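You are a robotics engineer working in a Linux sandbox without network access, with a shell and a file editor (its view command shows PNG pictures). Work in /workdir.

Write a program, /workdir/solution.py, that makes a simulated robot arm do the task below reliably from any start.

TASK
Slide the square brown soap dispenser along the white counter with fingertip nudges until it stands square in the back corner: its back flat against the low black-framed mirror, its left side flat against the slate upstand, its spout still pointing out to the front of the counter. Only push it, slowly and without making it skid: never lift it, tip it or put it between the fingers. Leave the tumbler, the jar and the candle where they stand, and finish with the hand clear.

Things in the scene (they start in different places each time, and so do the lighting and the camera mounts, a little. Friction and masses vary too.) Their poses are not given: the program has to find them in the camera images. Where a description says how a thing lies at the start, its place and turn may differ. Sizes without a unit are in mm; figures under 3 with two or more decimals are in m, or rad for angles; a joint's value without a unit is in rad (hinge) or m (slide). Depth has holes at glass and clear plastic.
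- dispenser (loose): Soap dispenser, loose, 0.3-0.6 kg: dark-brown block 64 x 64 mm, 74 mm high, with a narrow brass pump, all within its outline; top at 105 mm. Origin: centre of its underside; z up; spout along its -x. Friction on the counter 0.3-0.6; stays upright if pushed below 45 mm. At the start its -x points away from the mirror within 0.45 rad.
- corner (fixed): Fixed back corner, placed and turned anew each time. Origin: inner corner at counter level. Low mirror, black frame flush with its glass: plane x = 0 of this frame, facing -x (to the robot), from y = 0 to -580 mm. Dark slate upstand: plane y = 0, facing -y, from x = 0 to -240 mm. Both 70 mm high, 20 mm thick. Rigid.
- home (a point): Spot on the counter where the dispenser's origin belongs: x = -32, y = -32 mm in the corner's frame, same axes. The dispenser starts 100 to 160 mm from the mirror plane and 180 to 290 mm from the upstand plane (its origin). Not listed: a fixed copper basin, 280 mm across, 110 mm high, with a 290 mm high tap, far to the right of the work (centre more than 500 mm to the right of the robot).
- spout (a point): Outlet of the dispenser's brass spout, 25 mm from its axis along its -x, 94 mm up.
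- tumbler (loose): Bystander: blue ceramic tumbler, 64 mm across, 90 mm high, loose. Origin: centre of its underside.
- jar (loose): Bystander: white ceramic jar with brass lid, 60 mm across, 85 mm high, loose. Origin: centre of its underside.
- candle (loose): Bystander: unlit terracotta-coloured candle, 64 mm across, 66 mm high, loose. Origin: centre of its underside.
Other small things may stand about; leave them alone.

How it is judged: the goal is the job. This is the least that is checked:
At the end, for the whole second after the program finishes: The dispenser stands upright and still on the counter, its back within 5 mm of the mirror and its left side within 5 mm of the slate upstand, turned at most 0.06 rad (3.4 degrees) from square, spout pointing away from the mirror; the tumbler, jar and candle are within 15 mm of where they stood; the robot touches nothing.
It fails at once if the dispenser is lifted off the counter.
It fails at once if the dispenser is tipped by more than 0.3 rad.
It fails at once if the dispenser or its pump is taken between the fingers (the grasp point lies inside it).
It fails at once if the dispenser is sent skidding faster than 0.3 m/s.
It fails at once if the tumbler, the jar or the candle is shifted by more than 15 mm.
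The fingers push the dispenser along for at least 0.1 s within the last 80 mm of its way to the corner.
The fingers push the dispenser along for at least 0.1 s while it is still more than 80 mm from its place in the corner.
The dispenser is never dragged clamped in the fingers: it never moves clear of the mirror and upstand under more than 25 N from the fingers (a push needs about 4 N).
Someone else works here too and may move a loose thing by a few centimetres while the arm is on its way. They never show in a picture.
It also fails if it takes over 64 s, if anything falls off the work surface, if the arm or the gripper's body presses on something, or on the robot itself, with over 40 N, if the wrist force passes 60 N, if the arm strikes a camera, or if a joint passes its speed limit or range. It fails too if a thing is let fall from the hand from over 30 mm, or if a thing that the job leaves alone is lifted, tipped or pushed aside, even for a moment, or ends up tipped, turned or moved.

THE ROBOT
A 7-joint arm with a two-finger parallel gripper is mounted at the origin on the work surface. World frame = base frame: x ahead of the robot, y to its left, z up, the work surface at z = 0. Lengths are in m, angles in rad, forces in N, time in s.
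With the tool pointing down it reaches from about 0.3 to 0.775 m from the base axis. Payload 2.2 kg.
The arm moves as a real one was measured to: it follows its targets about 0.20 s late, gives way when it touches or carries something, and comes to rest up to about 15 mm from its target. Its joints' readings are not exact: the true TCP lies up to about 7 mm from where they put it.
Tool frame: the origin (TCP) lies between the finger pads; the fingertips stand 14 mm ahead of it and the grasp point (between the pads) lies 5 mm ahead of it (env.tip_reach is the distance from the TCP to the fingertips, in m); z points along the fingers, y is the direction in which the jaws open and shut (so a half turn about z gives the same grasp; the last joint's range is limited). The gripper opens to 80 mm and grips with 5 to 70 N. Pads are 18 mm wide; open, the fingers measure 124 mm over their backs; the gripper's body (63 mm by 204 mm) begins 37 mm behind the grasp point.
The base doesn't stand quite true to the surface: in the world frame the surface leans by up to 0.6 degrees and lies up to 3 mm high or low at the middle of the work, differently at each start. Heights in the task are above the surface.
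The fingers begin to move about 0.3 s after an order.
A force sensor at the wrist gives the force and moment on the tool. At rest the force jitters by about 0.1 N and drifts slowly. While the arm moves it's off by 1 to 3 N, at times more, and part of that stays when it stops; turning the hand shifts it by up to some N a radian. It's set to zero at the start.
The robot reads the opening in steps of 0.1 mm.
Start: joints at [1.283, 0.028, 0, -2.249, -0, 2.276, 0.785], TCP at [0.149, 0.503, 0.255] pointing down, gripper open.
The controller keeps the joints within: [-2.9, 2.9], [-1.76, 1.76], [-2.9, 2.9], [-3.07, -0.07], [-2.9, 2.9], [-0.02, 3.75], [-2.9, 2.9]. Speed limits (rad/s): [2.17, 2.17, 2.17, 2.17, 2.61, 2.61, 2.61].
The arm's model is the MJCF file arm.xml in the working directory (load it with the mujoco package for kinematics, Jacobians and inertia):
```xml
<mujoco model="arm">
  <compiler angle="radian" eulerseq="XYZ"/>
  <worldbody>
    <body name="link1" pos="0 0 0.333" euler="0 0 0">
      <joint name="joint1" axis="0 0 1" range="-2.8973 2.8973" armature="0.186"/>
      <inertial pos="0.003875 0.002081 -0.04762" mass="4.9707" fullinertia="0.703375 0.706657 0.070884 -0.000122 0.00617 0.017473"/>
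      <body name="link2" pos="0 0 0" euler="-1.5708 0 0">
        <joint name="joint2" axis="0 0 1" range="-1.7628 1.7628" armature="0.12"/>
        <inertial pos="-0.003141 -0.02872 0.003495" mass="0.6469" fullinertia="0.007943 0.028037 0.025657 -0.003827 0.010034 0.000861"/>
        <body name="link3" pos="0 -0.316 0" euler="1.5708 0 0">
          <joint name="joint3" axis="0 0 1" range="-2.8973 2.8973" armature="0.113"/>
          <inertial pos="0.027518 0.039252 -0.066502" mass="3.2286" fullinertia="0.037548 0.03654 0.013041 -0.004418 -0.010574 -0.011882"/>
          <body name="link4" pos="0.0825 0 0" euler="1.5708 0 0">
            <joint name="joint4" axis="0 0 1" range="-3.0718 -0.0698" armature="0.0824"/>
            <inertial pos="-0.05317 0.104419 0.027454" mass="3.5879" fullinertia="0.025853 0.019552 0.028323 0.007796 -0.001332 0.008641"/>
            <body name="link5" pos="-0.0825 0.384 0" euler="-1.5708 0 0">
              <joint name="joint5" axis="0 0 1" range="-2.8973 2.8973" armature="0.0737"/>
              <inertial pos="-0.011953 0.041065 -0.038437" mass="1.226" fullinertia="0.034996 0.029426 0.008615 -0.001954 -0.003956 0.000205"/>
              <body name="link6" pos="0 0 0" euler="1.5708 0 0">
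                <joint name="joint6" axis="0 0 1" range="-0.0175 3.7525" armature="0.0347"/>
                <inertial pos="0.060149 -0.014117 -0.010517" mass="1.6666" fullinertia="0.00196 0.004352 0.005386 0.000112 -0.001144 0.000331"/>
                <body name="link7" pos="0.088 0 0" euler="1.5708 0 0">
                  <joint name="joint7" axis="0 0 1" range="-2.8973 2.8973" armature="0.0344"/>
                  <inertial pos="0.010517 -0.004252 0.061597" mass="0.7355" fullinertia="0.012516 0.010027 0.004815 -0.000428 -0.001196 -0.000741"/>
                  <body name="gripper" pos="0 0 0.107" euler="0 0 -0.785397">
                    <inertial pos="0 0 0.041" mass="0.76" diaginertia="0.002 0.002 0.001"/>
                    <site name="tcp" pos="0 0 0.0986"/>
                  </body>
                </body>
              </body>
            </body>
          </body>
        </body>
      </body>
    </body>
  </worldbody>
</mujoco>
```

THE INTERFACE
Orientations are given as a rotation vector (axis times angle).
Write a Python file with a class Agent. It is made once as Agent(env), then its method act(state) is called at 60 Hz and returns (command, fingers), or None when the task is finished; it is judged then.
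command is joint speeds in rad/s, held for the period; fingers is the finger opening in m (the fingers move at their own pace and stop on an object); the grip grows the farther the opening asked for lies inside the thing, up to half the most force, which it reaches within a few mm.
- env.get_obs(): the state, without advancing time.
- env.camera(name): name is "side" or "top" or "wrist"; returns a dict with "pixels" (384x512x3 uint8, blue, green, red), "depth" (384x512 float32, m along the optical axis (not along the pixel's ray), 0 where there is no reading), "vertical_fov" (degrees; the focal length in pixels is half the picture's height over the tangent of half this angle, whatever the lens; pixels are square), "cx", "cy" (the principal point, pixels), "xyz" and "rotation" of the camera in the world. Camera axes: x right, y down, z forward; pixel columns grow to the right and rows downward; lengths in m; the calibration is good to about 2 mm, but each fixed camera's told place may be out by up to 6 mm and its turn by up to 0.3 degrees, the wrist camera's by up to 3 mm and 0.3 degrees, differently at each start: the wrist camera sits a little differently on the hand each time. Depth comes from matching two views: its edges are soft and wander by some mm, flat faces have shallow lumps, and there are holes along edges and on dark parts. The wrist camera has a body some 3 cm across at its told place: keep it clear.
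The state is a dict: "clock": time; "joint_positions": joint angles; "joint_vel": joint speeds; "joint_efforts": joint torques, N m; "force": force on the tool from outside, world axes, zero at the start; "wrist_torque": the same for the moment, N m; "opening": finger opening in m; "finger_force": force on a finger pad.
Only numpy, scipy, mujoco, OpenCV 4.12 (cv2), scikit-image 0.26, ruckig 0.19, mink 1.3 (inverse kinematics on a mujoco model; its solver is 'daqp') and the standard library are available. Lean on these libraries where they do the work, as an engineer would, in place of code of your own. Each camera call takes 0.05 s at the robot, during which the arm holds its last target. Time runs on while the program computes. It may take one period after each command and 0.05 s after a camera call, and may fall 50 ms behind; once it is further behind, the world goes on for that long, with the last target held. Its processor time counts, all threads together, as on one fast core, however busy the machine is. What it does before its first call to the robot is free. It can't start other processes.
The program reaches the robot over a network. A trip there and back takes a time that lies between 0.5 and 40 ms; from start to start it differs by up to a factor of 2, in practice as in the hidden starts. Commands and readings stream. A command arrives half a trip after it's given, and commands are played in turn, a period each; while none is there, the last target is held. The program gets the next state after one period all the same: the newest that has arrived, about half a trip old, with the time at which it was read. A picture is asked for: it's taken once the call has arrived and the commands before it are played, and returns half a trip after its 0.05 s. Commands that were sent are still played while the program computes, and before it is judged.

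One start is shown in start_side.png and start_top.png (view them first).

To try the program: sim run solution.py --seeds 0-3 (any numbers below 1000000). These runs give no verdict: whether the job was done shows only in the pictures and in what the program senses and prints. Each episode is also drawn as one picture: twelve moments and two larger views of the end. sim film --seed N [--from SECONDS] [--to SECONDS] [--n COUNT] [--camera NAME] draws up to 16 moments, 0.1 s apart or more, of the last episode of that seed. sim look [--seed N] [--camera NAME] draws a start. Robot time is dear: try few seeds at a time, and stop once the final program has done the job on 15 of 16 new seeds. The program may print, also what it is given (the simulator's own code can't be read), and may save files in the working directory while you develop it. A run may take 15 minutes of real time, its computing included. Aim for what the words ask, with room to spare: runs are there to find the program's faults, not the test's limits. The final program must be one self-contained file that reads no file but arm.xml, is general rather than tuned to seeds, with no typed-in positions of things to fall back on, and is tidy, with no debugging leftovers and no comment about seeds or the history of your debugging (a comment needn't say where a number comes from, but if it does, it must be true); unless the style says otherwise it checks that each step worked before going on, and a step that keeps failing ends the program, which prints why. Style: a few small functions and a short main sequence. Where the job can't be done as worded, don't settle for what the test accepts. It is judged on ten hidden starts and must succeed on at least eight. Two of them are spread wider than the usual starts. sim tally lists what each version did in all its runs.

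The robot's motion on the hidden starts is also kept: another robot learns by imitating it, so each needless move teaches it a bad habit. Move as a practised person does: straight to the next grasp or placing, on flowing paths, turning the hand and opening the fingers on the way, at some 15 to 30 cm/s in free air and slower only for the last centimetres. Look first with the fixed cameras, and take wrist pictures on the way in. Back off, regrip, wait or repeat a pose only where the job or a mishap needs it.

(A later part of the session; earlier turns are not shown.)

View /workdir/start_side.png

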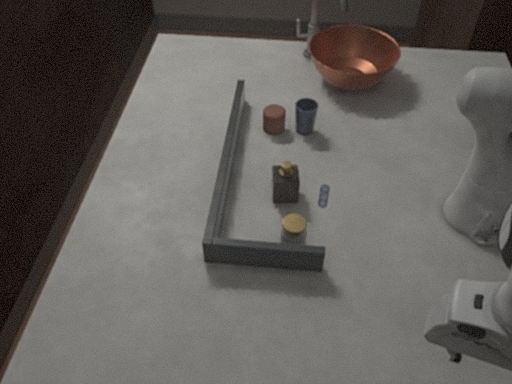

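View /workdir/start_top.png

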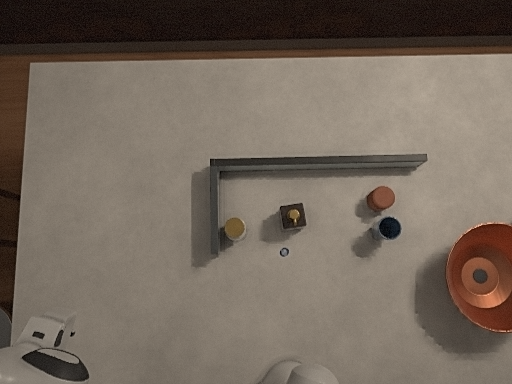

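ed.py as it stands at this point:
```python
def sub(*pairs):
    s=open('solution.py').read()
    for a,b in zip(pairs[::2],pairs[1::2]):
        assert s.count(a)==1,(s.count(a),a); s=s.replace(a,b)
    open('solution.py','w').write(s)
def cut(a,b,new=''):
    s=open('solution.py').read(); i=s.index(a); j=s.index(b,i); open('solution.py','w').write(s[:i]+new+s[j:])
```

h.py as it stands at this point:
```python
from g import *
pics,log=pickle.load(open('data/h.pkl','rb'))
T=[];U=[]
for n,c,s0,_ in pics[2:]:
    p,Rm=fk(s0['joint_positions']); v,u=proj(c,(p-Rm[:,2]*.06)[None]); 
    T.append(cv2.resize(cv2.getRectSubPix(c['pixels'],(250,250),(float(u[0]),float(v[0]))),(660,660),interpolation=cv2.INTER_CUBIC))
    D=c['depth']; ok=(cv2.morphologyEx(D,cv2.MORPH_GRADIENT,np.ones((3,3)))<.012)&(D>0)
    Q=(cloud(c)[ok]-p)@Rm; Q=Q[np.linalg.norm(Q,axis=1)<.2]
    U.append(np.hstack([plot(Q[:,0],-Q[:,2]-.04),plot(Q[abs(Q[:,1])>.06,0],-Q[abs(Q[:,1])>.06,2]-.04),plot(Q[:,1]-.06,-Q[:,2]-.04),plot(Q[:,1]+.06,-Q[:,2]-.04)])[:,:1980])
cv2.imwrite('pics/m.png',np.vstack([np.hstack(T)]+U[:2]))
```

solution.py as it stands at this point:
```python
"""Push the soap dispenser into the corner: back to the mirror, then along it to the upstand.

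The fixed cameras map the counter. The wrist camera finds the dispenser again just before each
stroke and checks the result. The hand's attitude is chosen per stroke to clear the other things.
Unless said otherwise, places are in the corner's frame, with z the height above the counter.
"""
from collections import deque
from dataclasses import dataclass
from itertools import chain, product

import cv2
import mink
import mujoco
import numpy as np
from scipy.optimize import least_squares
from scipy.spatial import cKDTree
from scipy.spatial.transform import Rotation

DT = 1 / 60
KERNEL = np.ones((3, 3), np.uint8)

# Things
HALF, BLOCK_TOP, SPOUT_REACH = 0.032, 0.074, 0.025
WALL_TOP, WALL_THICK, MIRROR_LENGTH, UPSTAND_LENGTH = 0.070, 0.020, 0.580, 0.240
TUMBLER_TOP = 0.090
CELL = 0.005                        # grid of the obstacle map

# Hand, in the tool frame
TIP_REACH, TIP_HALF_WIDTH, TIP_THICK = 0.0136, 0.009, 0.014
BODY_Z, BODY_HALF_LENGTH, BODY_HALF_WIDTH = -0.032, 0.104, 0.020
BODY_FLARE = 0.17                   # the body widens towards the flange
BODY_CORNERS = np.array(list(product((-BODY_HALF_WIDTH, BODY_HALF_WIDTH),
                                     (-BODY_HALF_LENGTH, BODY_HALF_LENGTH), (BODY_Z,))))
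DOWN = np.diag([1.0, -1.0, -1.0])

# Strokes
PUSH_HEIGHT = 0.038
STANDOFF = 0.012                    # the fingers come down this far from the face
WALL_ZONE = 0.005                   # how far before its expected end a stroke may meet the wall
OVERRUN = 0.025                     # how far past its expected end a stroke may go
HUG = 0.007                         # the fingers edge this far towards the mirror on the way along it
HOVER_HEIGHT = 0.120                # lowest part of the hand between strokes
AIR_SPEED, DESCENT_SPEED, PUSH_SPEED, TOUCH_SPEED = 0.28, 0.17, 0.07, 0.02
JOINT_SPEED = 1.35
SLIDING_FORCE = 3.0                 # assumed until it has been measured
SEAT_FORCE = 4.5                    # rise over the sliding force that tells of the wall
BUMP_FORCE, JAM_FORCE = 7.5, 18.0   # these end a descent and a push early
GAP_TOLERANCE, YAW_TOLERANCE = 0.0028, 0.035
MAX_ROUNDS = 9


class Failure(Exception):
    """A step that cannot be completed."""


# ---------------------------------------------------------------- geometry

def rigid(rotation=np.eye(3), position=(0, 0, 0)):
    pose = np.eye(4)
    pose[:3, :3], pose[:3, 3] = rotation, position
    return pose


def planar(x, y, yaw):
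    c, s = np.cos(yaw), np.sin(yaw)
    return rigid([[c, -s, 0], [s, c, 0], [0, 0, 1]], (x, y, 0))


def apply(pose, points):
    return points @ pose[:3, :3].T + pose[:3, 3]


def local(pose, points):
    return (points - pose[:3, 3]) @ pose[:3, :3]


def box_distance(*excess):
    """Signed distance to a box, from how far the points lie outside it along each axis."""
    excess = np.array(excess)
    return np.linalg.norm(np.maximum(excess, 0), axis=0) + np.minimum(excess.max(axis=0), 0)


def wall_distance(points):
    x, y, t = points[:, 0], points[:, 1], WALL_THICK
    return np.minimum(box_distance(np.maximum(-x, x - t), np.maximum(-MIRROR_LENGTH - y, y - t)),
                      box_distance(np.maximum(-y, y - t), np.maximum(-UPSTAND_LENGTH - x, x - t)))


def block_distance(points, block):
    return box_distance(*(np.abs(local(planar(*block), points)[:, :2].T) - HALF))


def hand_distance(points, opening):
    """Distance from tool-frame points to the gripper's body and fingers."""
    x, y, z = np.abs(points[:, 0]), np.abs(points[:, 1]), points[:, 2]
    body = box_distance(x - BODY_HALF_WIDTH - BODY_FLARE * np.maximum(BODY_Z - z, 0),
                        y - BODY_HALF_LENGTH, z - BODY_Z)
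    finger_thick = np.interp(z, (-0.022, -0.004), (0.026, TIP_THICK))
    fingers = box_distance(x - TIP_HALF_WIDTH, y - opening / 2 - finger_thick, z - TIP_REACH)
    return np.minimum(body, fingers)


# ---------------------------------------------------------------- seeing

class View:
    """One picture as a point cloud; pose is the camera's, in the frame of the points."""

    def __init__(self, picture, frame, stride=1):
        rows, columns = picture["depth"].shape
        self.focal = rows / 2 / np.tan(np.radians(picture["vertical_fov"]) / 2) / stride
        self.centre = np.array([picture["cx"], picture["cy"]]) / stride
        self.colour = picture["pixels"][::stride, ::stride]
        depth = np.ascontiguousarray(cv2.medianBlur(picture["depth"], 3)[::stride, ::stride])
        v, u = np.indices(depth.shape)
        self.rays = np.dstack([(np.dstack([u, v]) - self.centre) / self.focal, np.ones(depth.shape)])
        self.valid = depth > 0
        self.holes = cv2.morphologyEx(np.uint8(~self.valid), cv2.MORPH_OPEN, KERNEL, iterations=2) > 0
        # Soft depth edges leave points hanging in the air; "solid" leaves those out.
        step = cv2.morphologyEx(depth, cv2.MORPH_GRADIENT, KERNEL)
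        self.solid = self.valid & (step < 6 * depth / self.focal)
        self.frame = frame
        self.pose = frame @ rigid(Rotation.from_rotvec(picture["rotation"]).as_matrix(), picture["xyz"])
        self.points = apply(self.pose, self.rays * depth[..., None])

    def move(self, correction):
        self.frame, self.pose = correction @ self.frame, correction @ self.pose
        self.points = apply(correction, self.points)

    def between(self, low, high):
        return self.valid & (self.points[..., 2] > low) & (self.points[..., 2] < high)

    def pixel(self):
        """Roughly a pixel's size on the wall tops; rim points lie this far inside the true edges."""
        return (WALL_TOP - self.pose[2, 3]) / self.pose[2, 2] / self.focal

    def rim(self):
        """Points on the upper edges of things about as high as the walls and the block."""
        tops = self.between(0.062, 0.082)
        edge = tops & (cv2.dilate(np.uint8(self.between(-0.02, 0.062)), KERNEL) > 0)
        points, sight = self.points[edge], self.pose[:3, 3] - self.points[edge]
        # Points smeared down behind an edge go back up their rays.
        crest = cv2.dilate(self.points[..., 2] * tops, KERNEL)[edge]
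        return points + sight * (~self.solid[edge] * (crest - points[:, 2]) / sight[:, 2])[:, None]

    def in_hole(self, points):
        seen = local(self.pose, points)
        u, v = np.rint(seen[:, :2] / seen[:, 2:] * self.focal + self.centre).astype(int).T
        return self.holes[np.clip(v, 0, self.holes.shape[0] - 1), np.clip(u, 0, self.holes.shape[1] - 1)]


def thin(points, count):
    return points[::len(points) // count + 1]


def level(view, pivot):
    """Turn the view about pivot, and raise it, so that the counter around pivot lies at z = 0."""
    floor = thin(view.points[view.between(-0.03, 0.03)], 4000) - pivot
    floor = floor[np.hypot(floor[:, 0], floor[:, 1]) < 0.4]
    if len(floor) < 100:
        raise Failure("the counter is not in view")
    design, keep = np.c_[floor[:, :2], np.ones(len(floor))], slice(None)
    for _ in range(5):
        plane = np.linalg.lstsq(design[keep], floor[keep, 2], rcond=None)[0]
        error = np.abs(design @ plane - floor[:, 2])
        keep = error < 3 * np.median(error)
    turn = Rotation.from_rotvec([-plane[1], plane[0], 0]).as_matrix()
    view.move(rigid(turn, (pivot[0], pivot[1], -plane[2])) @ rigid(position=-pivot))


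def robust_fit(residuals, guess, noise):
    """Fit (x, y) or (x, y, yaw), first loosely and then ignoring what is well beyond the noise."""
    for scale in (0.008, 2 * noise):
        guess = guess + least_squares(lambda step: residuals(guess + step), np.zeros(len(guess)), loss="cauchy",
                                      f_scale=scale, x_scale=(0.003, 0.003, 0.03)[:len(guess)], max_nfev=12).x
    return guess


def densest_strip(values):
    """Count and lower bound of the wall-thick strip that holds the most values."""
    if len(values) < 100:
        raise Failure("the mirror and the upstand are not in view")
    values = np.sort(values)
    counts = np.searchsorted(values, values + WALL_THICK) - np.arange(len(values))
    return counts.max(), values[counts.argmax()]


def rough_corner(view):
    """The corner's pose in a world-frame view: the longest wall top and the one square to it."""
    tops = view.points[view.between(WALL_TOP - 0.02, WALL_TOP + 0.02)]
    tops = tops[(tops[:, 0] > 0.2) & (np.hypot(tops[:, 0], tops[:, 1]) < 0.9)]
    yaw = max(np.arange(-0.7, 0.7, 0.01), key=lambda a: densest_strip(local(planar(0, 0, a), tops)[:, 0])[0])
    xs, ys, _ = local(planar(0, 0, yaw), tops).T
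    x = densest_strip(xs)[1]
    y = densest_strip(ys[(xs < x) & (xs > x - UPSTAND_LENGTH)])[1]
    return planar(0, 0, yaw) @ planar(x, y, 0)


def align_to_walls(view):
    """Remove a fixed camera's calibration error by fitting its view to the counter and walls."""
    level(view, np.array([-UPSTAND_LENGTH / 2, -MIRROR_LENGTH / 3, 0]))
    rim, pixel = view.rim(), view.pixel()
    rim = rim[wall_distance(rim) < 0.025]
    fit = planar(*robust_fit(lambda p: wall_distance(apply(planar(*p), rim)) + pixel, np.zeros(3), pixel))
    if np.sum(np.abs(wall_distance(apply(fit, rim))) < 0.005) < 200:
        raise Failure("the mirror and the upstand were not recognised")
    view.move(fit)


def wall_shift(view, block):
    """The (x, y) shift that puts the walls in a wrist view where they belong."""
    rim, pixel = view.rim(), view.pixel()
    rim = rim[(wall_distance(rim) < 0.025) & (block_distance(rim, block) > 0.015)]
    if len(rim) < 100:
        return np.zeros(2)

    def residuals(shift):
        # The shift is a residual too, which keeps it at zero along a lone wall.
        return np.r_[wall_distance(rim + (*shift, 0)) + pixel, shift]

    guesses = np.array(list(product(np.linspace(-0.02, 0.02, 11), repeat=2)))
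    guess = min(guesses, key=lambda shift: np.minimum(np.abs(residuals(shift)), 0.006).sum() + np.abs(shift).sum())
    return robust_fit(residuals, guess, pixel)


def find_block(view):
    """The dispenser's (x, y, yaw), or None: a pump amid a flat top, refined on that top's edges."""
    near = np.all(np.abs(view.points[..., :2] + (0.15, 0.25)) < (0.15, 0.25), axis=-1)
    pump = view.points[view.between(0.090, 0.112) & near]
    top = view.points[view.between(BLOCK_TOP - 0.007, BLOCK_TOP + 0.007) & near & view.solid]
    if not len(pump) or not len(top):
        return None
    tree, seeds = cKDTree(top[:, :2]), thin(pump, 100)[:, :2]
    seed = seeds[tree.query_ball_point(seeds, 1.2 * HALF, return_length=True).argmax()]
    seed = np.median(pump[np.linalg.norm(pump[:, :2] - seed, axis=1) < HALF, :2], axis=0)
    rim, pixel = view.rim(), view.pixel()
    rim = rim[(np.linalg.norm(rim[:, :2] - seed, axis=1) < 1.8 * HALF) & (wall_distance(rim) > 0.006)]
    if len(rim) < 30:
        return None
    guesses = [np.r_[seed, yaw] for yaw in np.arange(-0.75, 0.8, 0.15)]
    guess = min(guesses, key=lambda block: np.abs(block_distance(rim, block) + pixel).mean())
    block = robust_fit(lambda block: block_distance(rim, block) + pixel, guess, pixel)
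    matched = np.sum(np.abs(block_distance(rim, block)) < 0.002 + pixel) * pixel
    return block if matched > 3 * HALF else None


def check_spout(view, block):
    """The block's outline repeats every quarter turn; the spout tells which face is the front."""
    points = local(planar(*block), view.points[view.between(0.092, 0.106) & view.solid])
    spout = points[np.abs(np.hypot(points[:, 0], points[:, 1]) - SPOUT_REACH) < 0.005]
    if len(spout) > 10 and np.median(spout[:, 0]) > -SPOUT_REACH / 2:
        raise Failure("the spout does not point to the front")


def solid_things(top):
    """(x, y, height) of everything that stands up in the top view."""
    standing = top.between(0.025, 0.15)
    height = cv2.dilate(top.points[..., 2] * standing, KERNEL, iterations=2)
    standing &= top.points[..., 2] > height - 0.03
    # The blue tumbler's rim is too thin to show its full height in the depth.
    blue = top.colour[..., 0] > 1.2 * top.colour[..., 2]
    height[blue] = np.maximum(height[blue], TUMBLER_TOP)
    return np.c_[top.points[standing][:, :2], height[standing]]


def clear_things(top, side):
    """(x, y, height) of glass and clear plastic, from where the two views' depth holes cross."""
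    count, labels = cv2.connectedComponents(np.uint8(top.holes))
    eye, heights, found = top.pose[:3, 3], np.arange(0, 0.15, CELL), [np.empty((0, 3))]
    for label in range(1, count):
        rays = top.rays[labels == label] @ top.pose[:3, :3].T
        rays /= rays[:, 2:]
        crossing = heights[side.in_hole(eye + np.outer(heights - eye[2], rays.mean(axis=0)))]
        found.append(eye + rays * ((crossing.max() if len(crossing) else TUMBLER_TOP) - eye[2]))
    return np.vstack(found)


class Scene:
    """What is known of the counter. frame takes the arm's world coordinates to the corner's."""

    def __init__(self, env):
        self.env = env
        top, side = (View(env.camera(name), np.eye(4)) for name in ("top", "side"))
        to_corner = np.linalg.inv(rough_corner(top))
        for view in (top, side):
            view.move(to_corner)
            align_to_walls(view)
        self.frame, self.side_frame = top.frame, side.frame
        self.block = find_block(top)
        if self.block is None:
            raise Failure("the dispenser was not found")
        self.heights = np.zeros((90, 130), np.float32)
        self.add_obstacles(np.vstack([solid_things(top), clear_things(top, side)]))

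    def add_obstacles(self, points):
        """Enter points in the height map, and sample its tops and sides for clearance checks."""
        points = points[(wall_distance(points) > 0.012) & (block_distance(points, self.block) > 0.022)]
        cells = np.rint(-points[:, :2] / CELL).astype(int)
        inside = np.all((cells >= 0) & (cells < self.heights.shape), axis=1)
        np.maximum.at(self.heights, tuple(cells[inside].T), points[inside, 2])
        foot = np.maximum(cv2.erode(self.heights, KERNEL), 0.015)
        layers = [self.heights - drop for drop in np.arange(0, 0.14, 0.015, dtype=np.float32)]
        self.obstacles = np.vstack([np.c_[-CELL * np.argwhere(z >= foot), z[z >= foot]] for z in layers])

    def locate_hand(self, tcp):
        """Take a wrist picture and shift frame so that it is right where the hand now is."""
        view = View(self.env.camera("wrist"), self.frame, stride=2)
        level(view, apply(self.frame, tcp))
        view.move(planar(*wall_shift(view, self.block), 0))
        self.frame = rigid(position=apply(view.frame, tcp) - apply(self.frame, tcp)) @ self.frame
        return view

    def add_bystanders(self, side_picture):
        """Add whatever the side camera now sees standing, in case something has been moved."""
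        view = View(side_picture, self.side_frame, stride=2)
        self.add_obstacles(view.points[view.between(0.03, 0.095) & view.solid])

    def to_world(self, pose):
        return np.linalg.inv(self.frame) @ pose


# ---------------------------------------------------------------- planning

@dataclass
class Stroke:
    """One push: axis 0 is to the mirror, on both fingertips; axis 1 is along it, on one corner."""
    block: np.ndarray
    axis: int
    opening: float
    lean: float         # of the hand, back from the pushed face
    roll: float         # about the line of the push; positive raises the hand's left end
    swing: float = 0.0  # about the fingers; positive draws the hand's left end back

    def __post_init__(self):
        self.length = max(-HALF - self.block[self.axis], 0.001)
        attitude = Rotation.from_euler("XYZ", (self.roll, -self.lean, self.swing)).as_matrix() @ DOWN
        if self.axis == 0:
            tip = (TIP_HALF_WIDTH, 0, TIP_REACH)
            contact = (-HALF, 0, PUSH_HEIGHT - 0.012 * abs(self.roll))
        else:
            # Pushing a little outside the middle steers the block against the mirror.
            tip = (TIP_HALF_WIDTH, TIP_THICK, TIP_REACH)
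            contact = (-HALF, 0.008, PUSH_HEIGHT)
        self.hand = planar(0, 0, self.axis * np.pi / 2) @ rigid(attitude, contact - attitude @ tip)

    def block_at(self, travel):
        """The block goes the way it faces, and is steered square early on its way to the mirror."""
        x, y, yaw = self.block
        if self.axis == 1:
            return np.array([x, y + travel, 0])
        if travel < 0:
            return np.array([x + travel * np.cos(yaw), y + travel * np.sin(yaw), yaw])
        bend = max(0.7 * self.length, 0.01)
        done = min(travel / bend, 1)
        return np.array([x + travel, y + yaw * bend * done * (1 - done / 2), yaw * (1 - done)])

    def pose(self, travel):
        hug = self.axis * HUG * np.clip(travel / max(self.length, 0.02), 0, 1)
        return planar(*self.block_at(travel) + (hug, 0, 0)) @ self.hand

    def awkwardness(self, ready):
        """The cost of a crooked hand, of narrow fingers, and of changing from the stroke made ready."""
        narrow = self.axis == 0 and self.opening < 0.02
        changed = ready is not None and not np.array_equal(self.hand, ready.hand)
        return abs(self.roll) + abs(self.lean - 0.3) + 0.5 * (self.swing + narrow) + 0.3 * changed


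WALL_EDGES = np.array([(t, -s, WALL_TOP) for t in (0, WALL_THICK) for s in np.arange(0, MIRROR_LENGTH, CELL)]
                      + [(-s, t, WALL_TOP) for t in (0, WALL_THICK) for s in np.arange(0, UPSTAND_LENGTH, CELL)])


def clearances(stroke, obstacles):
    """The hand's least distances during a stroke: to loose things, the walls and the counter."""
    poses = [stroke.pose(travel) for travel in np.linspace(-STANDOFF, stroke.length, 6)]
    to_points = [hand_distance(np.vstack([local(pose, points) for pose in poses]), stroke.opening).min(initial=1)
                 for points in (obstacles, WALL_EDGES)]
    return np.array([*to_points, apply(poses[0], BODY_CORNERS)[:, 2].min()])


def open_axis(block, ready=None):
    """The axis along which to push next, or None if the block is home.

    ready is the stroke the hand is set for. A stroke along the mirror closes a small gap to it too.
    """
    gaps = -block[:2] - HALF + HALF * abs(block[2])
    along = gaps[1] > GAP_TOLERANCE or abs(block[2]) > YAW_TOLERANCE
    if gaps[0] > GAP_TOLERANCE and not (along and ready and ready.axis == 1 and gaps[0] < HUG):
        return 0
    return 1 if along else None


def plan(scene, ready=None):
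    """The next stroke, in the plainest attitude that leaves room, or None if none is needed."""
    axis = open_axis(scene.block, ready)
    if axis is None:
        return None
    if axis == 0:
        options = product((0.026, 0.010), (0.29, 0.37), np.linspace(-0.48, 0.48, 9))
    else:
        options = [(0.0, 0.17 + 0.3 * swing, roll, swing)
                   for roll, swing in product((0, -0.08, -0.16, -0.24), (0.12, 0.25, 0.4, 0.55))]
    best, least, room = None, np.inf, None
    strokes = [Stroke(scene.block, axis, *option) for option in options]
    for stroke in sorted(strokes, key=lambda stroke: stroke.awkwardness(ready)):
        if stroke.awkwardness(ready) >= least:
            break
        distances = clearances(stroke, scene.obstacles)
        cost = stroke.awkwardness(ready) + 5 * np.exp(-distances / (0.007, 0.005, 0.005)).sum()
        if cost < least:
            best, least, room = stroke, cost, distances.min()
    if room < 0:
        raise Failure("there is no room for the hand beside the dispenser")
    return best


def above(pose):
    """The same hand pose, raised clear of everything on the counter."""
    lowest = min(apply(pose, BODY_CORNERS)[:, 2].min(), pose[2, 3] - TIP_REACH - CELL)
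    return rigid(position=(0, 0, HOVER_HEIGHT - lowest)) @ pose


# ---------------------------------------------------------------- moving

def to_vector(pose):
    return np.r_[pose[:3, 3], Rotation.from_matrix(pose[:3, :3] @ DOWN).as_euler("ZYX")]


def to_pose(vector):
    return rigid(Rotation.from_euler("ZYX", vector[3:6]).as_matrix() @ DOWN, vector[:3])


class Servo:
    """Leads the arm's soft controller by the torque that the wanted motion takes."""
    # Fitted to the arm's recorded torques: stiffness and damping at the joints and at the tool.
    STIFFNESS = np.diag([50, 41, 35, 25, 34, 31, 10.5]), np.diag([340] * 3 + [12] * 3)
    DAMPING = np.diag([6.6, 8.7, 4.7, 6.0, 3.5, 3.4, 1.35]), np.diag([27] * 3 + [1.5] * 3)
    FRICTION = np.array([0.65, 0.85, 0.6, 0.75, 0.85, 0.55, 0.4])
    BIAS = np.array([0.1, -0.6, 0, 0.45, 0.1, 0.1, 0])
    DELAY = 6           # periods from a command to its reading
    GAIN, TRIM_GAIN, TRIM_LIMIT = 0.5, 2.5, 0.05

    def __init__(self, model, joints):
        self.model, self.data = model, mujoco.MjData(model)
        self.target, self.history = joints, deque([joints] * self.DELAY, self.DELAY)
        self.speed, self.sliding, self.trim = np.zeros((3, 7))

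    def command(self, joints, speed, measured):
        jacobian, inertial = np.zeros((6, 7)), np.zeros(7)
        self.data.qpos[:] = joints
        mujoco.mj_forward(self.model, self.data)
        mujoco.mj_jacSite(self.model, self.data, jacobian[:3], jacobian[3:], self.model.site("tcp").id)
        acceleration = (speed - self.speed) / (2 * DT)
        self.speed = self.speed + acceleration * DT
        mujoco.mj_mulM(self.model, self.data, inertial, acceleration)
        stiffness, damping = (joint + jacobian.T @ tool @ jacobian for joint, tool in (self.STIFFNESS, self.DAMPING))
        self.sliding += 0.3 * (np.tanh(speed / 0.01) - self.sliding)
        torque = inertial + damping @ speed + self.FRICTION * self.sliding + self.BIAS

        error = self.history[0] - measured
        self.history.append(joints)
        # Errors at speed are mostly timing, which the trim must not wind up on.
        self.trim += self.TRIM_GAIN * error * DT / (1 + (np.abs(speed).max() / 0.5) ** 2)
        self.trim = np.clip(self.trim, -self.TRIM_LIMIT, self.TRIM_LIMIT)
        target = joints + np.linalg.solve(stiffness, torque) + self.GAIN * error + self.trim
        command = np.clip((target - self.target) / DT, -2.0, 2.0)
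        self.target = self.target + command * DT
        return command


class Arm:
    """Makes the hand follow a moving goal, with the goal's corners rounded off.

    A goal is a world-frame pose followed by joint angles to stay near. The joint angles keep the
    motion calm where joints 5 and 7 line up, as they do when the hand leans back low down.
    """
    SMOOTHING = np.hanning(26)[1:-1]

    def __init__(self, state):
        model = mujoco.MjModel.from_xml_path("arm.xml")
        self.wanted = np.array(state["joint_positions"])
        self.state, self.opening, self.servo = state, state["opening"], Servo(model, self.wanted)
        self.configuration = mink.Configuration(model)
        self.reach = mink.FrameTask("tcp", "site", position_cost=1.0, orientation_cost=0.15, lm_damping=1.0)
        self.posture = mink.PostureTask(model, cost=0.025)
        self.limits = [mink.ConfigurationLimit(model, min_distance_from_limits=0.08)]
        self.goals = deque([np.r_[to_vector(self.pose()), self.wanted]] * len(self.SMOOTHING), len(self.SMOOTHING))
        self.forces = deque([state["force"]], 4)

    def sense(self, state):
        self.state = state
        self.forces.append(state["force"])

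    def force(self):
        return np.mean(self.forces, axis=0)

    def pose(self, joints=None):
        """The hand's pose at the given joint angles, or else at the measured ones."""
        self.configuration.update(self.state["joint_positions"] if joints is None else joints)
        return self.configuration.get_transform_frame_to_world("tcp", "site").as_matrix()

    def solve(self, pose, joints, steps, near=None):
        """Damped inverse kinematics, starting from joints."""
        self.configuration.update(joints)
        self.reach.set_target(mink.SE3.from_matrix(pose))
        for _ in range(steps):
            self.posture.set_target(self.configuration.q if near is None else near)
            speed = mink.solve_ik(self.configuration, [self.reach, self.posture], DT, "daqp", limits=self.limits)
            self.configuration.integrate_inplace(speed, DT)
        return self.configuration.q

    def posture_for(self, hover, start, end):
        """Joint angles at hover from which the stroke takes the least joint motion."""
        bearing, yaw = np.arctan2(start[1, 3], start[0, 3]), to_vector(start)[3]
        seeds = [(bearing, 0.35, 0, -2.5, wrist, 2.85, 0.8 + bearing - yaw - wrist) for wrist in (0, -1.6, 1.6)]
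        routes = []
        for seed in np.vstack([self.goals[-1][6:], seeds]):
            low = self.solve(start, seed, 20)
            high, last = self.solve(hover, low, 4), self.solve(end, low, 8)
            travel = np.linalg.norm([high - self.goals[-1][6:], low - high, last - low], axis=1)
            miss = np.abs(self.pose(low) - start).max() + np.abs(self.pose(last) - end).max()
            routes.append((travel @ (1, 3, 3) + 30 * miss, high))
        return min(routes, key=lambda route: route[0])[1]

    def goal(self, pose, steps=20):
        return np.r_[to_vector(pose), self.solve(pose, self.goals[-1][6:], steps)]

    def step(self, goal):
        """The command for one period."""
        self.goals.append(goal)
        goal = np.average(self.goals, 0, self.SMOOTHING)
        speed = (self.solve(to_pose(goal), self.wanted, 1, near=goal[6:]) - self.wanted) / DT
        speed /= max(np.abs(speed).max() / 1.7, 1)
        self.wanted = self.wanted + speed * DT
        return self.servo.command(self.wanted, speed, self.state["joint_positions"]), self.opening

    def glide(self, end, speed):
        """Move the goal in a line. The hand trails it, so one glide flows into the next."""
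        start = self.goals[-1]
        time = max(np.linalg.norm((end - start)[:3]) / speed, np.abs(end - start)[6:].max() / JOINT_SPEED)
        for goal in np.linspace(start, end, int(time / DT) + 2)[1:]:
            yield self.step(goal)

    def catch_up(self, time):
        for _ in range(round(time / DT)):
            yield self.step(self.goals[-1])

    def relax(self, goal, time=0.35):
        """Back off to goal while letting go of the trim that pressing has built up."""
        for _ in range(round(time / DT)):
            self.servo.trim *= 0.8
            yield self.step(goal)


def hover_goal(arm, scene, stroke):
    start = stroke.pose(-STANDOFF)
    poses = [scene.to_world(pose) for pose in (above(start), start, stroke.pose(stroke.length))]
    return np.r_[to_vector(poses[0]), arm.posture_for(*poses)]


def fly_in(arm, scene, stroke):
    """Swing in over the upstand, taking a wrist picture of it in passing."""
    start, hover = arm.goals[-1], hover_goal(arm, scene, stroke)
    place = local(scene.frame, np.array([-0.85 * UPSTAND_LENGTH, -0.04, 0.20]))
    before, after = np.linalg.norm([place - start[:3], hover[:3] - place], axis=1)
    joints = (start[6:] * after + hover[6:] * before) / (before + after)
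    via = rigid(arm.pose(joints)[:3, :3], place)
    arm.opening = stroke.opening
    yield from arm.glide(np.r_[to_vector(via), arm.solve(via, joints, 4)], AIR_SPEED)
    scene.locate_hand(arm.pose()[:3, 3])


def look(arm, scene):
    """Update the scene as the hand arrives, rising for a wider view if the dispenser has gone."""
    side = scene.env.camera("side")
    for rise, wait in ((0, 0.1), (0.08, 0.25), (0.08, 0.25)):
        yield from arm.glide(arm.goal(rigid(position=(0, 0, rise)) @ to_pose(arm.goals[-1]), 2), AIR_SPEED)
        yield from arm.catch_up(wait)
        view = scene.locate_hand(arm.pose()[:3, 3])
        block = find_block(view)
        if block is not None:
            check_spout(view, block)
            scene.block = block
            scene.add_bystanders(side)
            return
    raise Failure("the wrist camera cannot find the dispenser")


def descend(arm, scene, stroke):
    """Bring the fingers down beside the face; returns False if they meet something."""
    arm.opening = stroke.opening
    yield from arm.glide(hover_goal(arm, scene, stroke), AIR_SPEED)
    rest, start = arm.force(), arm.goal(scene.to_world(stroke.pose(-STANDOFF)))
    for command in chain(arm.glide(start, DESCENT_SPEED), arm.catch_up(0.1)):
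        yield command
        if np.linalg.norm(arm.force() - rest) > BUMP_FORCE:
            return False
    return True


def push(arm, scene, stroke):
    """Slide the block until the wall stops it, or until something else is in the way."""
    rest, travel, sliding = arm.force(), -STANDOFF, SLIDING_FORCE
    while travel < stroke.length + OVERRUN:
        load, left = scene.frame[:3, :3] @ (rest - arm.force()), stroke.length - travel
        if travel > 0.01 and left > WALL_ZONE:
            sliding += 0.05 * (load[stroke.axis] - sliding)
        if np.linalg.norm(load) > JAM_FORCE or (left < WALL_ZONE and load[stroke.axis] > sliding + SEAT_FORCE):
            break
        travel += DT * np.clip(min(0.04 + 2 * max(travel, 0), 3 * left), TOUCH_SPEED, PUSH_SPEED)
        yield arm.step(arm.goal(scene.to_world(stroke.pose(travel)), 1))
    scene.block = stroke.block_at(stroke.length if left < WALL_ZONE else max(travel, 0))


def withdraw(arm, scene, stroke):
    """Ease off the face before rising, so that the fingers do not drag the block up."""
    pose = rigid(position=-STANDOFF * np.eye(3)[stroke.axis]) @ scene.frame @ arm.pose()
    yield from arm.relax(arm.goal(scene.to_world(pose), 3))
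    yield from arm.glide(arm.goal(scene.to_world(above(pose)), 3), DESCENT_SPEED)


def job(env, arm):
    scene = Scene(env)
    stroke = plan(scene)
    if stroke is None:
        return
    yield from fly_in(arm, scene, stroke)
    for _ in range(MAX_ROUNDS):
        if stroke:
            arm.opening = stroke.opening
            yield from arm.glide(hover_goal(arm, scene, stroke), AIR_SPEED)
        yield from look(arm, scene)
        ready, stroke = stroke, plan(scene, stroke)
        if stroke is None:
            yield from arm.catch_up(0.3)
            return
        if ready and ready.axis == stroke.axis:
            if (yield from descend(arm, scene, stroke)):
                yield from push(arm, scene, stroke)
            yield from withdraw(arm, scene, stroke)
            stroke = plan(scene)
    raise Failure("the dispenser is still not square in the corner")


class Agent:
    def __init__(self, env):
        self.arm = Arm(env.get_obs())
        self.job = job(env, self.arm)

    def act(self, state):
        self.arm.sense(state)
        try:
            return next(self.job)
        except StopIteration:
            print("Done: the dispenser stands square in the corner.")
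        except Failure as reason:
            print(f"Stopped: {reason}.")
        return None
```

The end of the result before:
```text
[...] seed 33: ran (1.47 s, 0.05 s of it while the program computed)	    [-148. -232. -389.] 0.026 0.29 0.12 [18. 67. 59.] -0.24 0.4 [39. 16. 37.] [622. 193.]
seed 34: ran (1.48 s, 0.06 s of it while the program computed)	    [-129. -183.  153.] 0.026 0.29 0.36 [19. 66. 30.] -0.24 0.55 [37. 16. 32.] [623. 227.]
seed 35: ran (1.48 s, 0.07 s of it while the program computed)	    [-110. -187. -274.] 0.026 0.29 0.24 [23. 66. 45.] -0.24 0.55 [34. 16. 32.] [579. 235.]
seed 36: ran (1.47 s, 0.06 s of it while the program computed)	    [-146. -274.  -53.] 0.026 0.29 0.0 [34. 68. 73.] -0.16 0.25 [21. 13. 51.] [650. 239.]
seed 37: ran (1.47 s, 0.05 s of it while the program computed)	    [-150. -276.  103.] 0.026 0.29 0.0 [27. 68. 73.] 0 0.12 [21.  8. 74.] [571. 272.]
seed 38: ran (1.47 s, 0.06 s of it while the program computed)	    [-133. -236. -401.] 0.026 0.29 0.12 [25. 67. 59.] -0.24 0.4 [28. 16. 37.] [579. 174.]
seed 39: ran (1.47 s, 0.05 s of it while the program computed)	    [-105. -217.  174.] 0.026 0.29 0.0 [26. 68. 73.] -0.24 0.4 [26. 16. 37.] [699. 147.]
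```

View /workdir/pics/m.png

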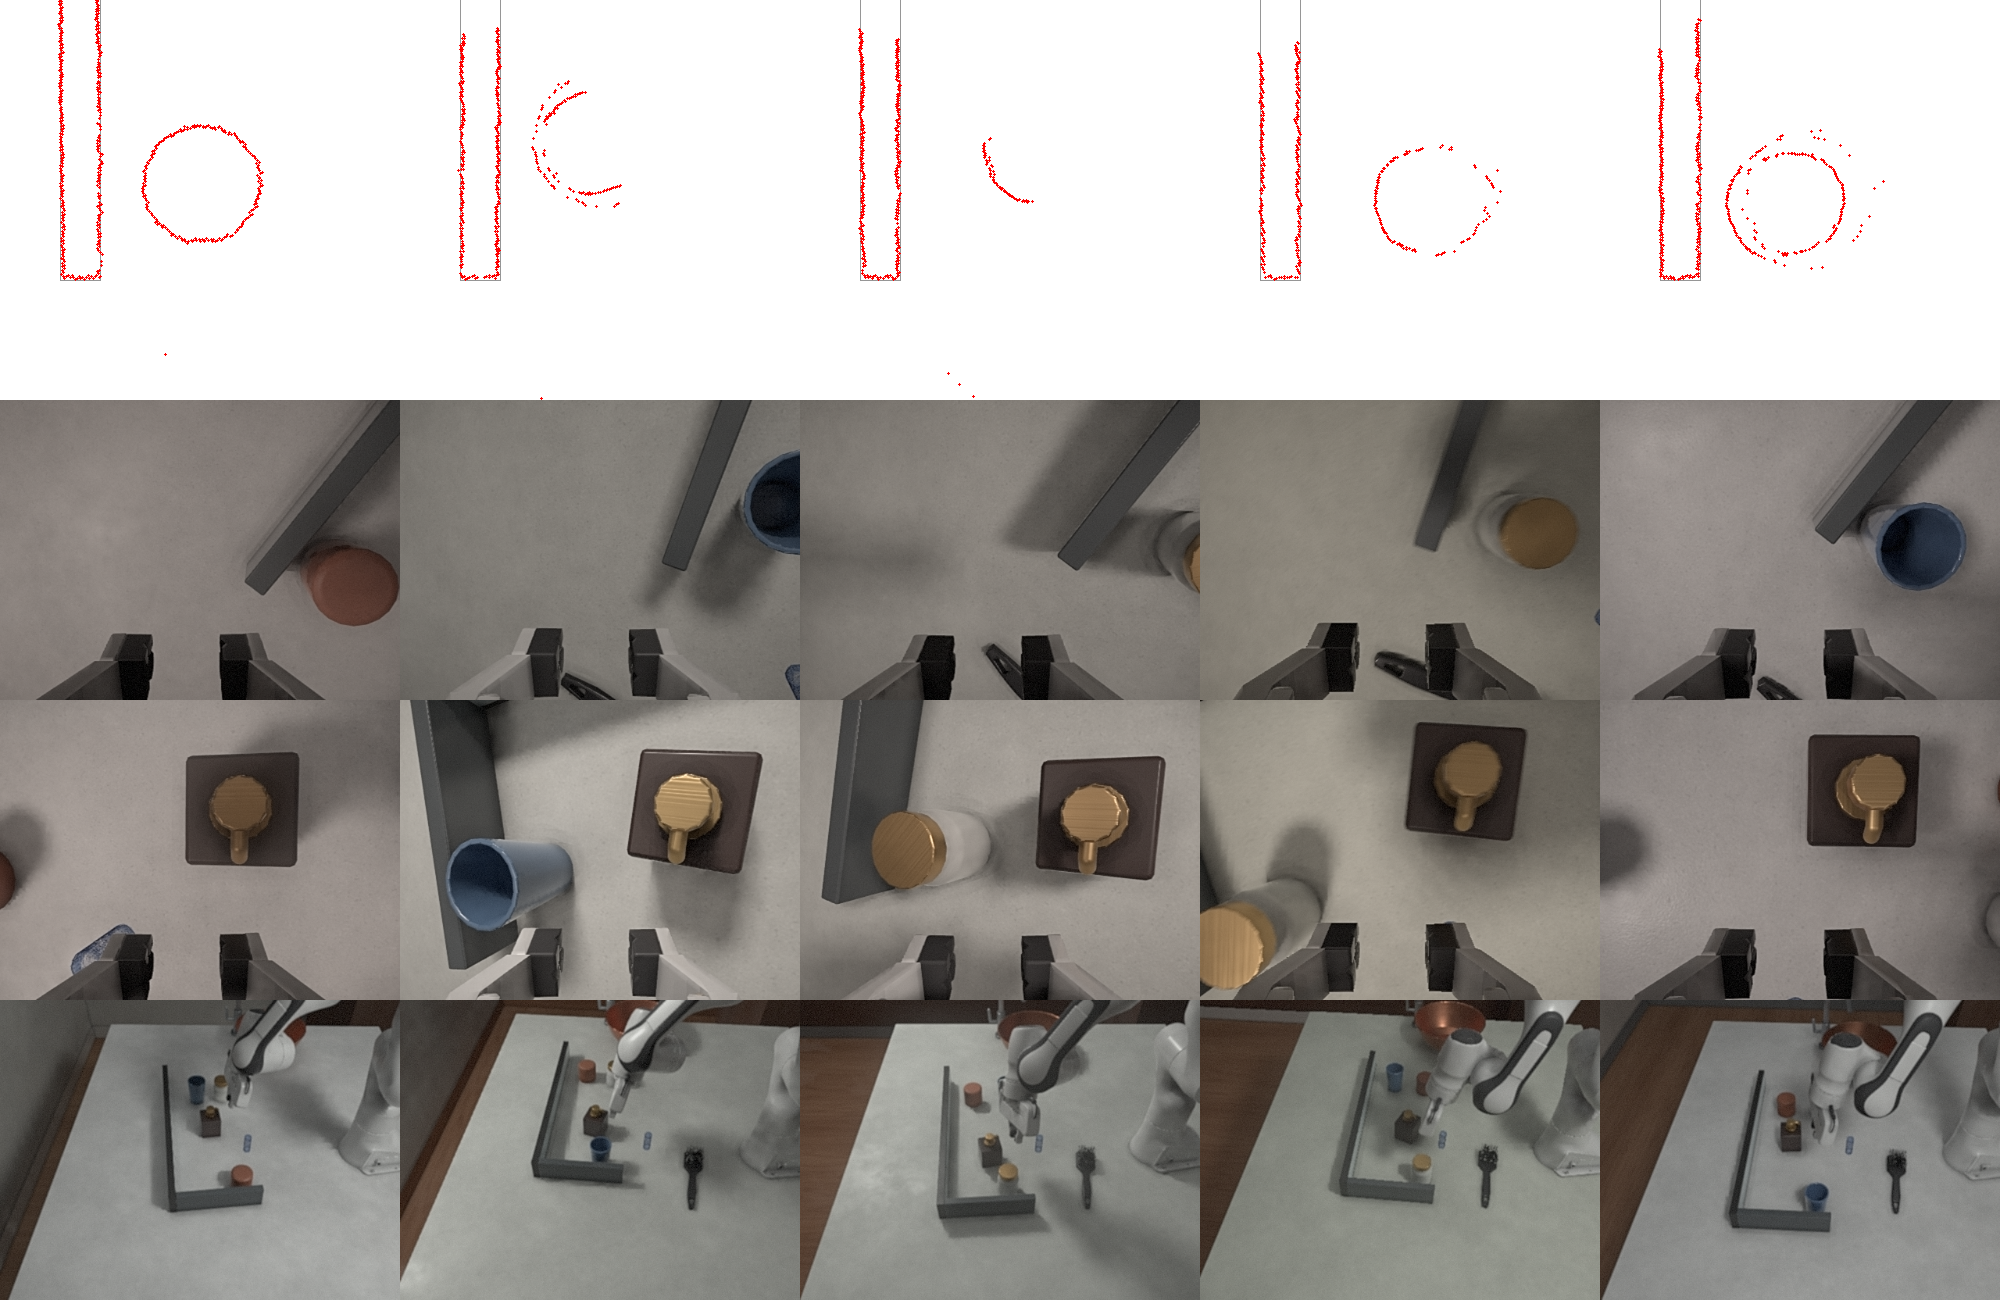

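```bash
cd /workdir; cat > off3.py <<'E'
import pickle,glob,time,numpy as np,cv2,solution as S
np.set_printoptions(precision=1,suppress=True,linewidth=150)
C=[];D=[];H=[];T=[];E=[];r=np.random.default_rng(0)
for fn in sorted(glob.glob('data/s_*')):
    p=pickle.load(open(fn,'rb')); sc=S.Scene(type('E',(),{'camera':lambda s,n:p[n]})()); b=sc.block.copy()
    im=cv2.applyColorMap(np.uint8(sc.heights/.12*255),cv2.COLORMAP_TURBO)[:75,:105].copy(); cv2.circle(im,(int(-b[1]/.005),int(-b[0]/.005)),6,(255,255,255)); H.append(im)
    for k in range(9):
        a=k*np.pi/4; sc.block=b+(k>0)*np.array([.03*np.cos(a),.03*np.sin(a),0])
        try:
            t=time.process_time(); s=S.plan(sc); T.append(time.process_time()-t); c=S.clearances(s,sc.obstacles)[0]*1e3
            sc.block=s.block_at(s.length); s=S.plan(sc); E.append(S.clearances(s,sc.obstacles)[0]*1e3)
        except S.Failure: c=-1
        (D if k else C).append(c)
print(np.sort(C)); print(np.sort(D)[:40],len(D),max(T)); print(np.sort(E)[:20])
cv2.imwrite('pics/m.png',cv2.resize(np.vstack([np.hstack(H[k:k+6]) for k in range(0,30,6)]),None,fx=3,fy=3,interpolation=0))
E
export OPENBLAS_NUM_THREADS=1; python off3.py
python - <<'E'
from ed import *
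cut('@dataclass','    def block_at','''class Stroke:
    """One push: axis 0 is to the mirror, on both fingertips; axis 1 is along it, on one fingertip.

    The hand leans back to keep its body off the pump. A positive roll raises its left end and a
    positive swing draws that end back.
    """

    def __init__(self, block, axis, opening, roll, swing):
        self.axis, self.opening, self.roll, self.swing = axis, opening, roll, swing
        self.length = max(-HALF - block[axis], 0.001)
        if axis == 0:
            # A swung hand meets the face early with one finger, which turns the block onto the other.
            self.block, self.start = block + (0, 0, swing), -STANDOFF - HALF * abs(swing)
            angles, tip = (roll, -0.29, 0), (TIP_HALF_WIDTH, 0, TIP_REACH)
            contact = (-HALF, 0, PUSH_HEIGHT - 0.012 * abs(roll))
        else:
            # Pushing a little outside the middle steers the block against the mirror.
            self.block, self.start = block, -STANDOFF
            angles, tip = (roll, -0.17 - 0.3 * swing, swing), (TIP_HALF_WIDTH, TIP_THICK, TIP_REACH)
            contact = (-HALF, 0.008, PUSH_HEIGHT)
        attitude = Rotation.from_euler("XYZ", angles).as_matrix() @ DOWN
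        self.hand = planar(0, 0, axis * np.pi / 2) @ rigid(attitude, contact - attitude @ tip)

''')
cut('    if axis == 0:\n        options','    best, least','''    if axis == 0:
        swings = (0, -0.16, 0.16) if scene.block[0] < -2.5 * HALF else (0,)
        options = product((0.026, 0.010), np.linspace(-0.48, 0.48, 9), swings)
    else:
        options = product((0.0,), (0, -0.08, -0.16, -0.22), (0.12, 0.25, 0.4, 0.55))
''')
sub('from dataclasses import dataclass\n','','abs(self.roll) + abs(self.lean - 0.3) + 0.5 * (self.swing + narrow) + 0.3 * changed','abs(self.roll) + 1.5 * abs(self.swing) + 0.8 * narrow + 0.3 * changed',
'np.linspace(-STANDOFF, stroke','np.linspace(stroke.start, stroke','    start = stroke.pose(-STANDOFF)','    start = stroke.pose(stroke.start)','to_world(stroke.pose(-STANDOFF))','to_world(stroke.pose(stroke.start))','arm.force(), -STANDOFF, SL','arm.force(), stroke.start, SL')
E
sed -i 's/ lean %.2f//; s/s.lean,//' tail.py; python off3.py
```

View /workdir/pics/m.png

```text
[ 6.   9.8 13.9 17.8 18.9 20.3 22.9 23.  23.7 24.7 24.7 24.8 24.8 25.5 25.8 26.  26.4 26.5 26.8 27.1 27.8 28.  29.1 29.4 30.8 31.1 31.3 33.6 33.7
 42.9]
[-1.  -1.  -1.  -1.  -1.  -1.  -1.  -1.   3.4  3.5  3.8  4.3  4.8  5.2  5.3  6.5  7.4  8.8  8.9  9.   9.3 10.4 10.4 11.  11.1 11.4 11.5 12.3 12.8
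 13.3 14.8 14.9 15.3 15.5 15.5 16.1 16.2 16.3 16.6 16.8] 240 0.01934368000000042
[ 5.4  6.4  6.4  9.  11.1 11.1 11.2 11.3 12.2 13.5 13.7 13.7 14.  14.1 14.2 15.2 15.2 15.3 15.8 16.9]
[10.8 12.3 17.8 18.9 19.6 20.3 22.9 23.  23.7 24.7 24.7 24.8 24.8 25.5 25.8 26.  26.4 26.5 26.8 27.1 27.8 28.  29.1 29.4 30.8 31.1 31.3 33.6 33.7
 42.9]
[-1.  -1.  -1.  -1.  -1.   0.1  3.   3.4  4.3  4.9  6.3  6.5  7.4  8.9  8.9  9.   9.2  9.3 10.4 10.4 11.  11.5 12.5 13.3 13.4 14.2 14.7 15.3 15.3
 15.5 15.5 15.5 16.1 16.2 16.2 16.3 16.8 17.5 17.6 17.7] 240 0.029064780000000567
[ 5.4  6.4  6.4  9.  11.1 11.1 11.2 11.3 12.2 12.8 13.4 14.  14.  14.2 14.2 14.5 15.2 15.4 15.5 15.8]
```

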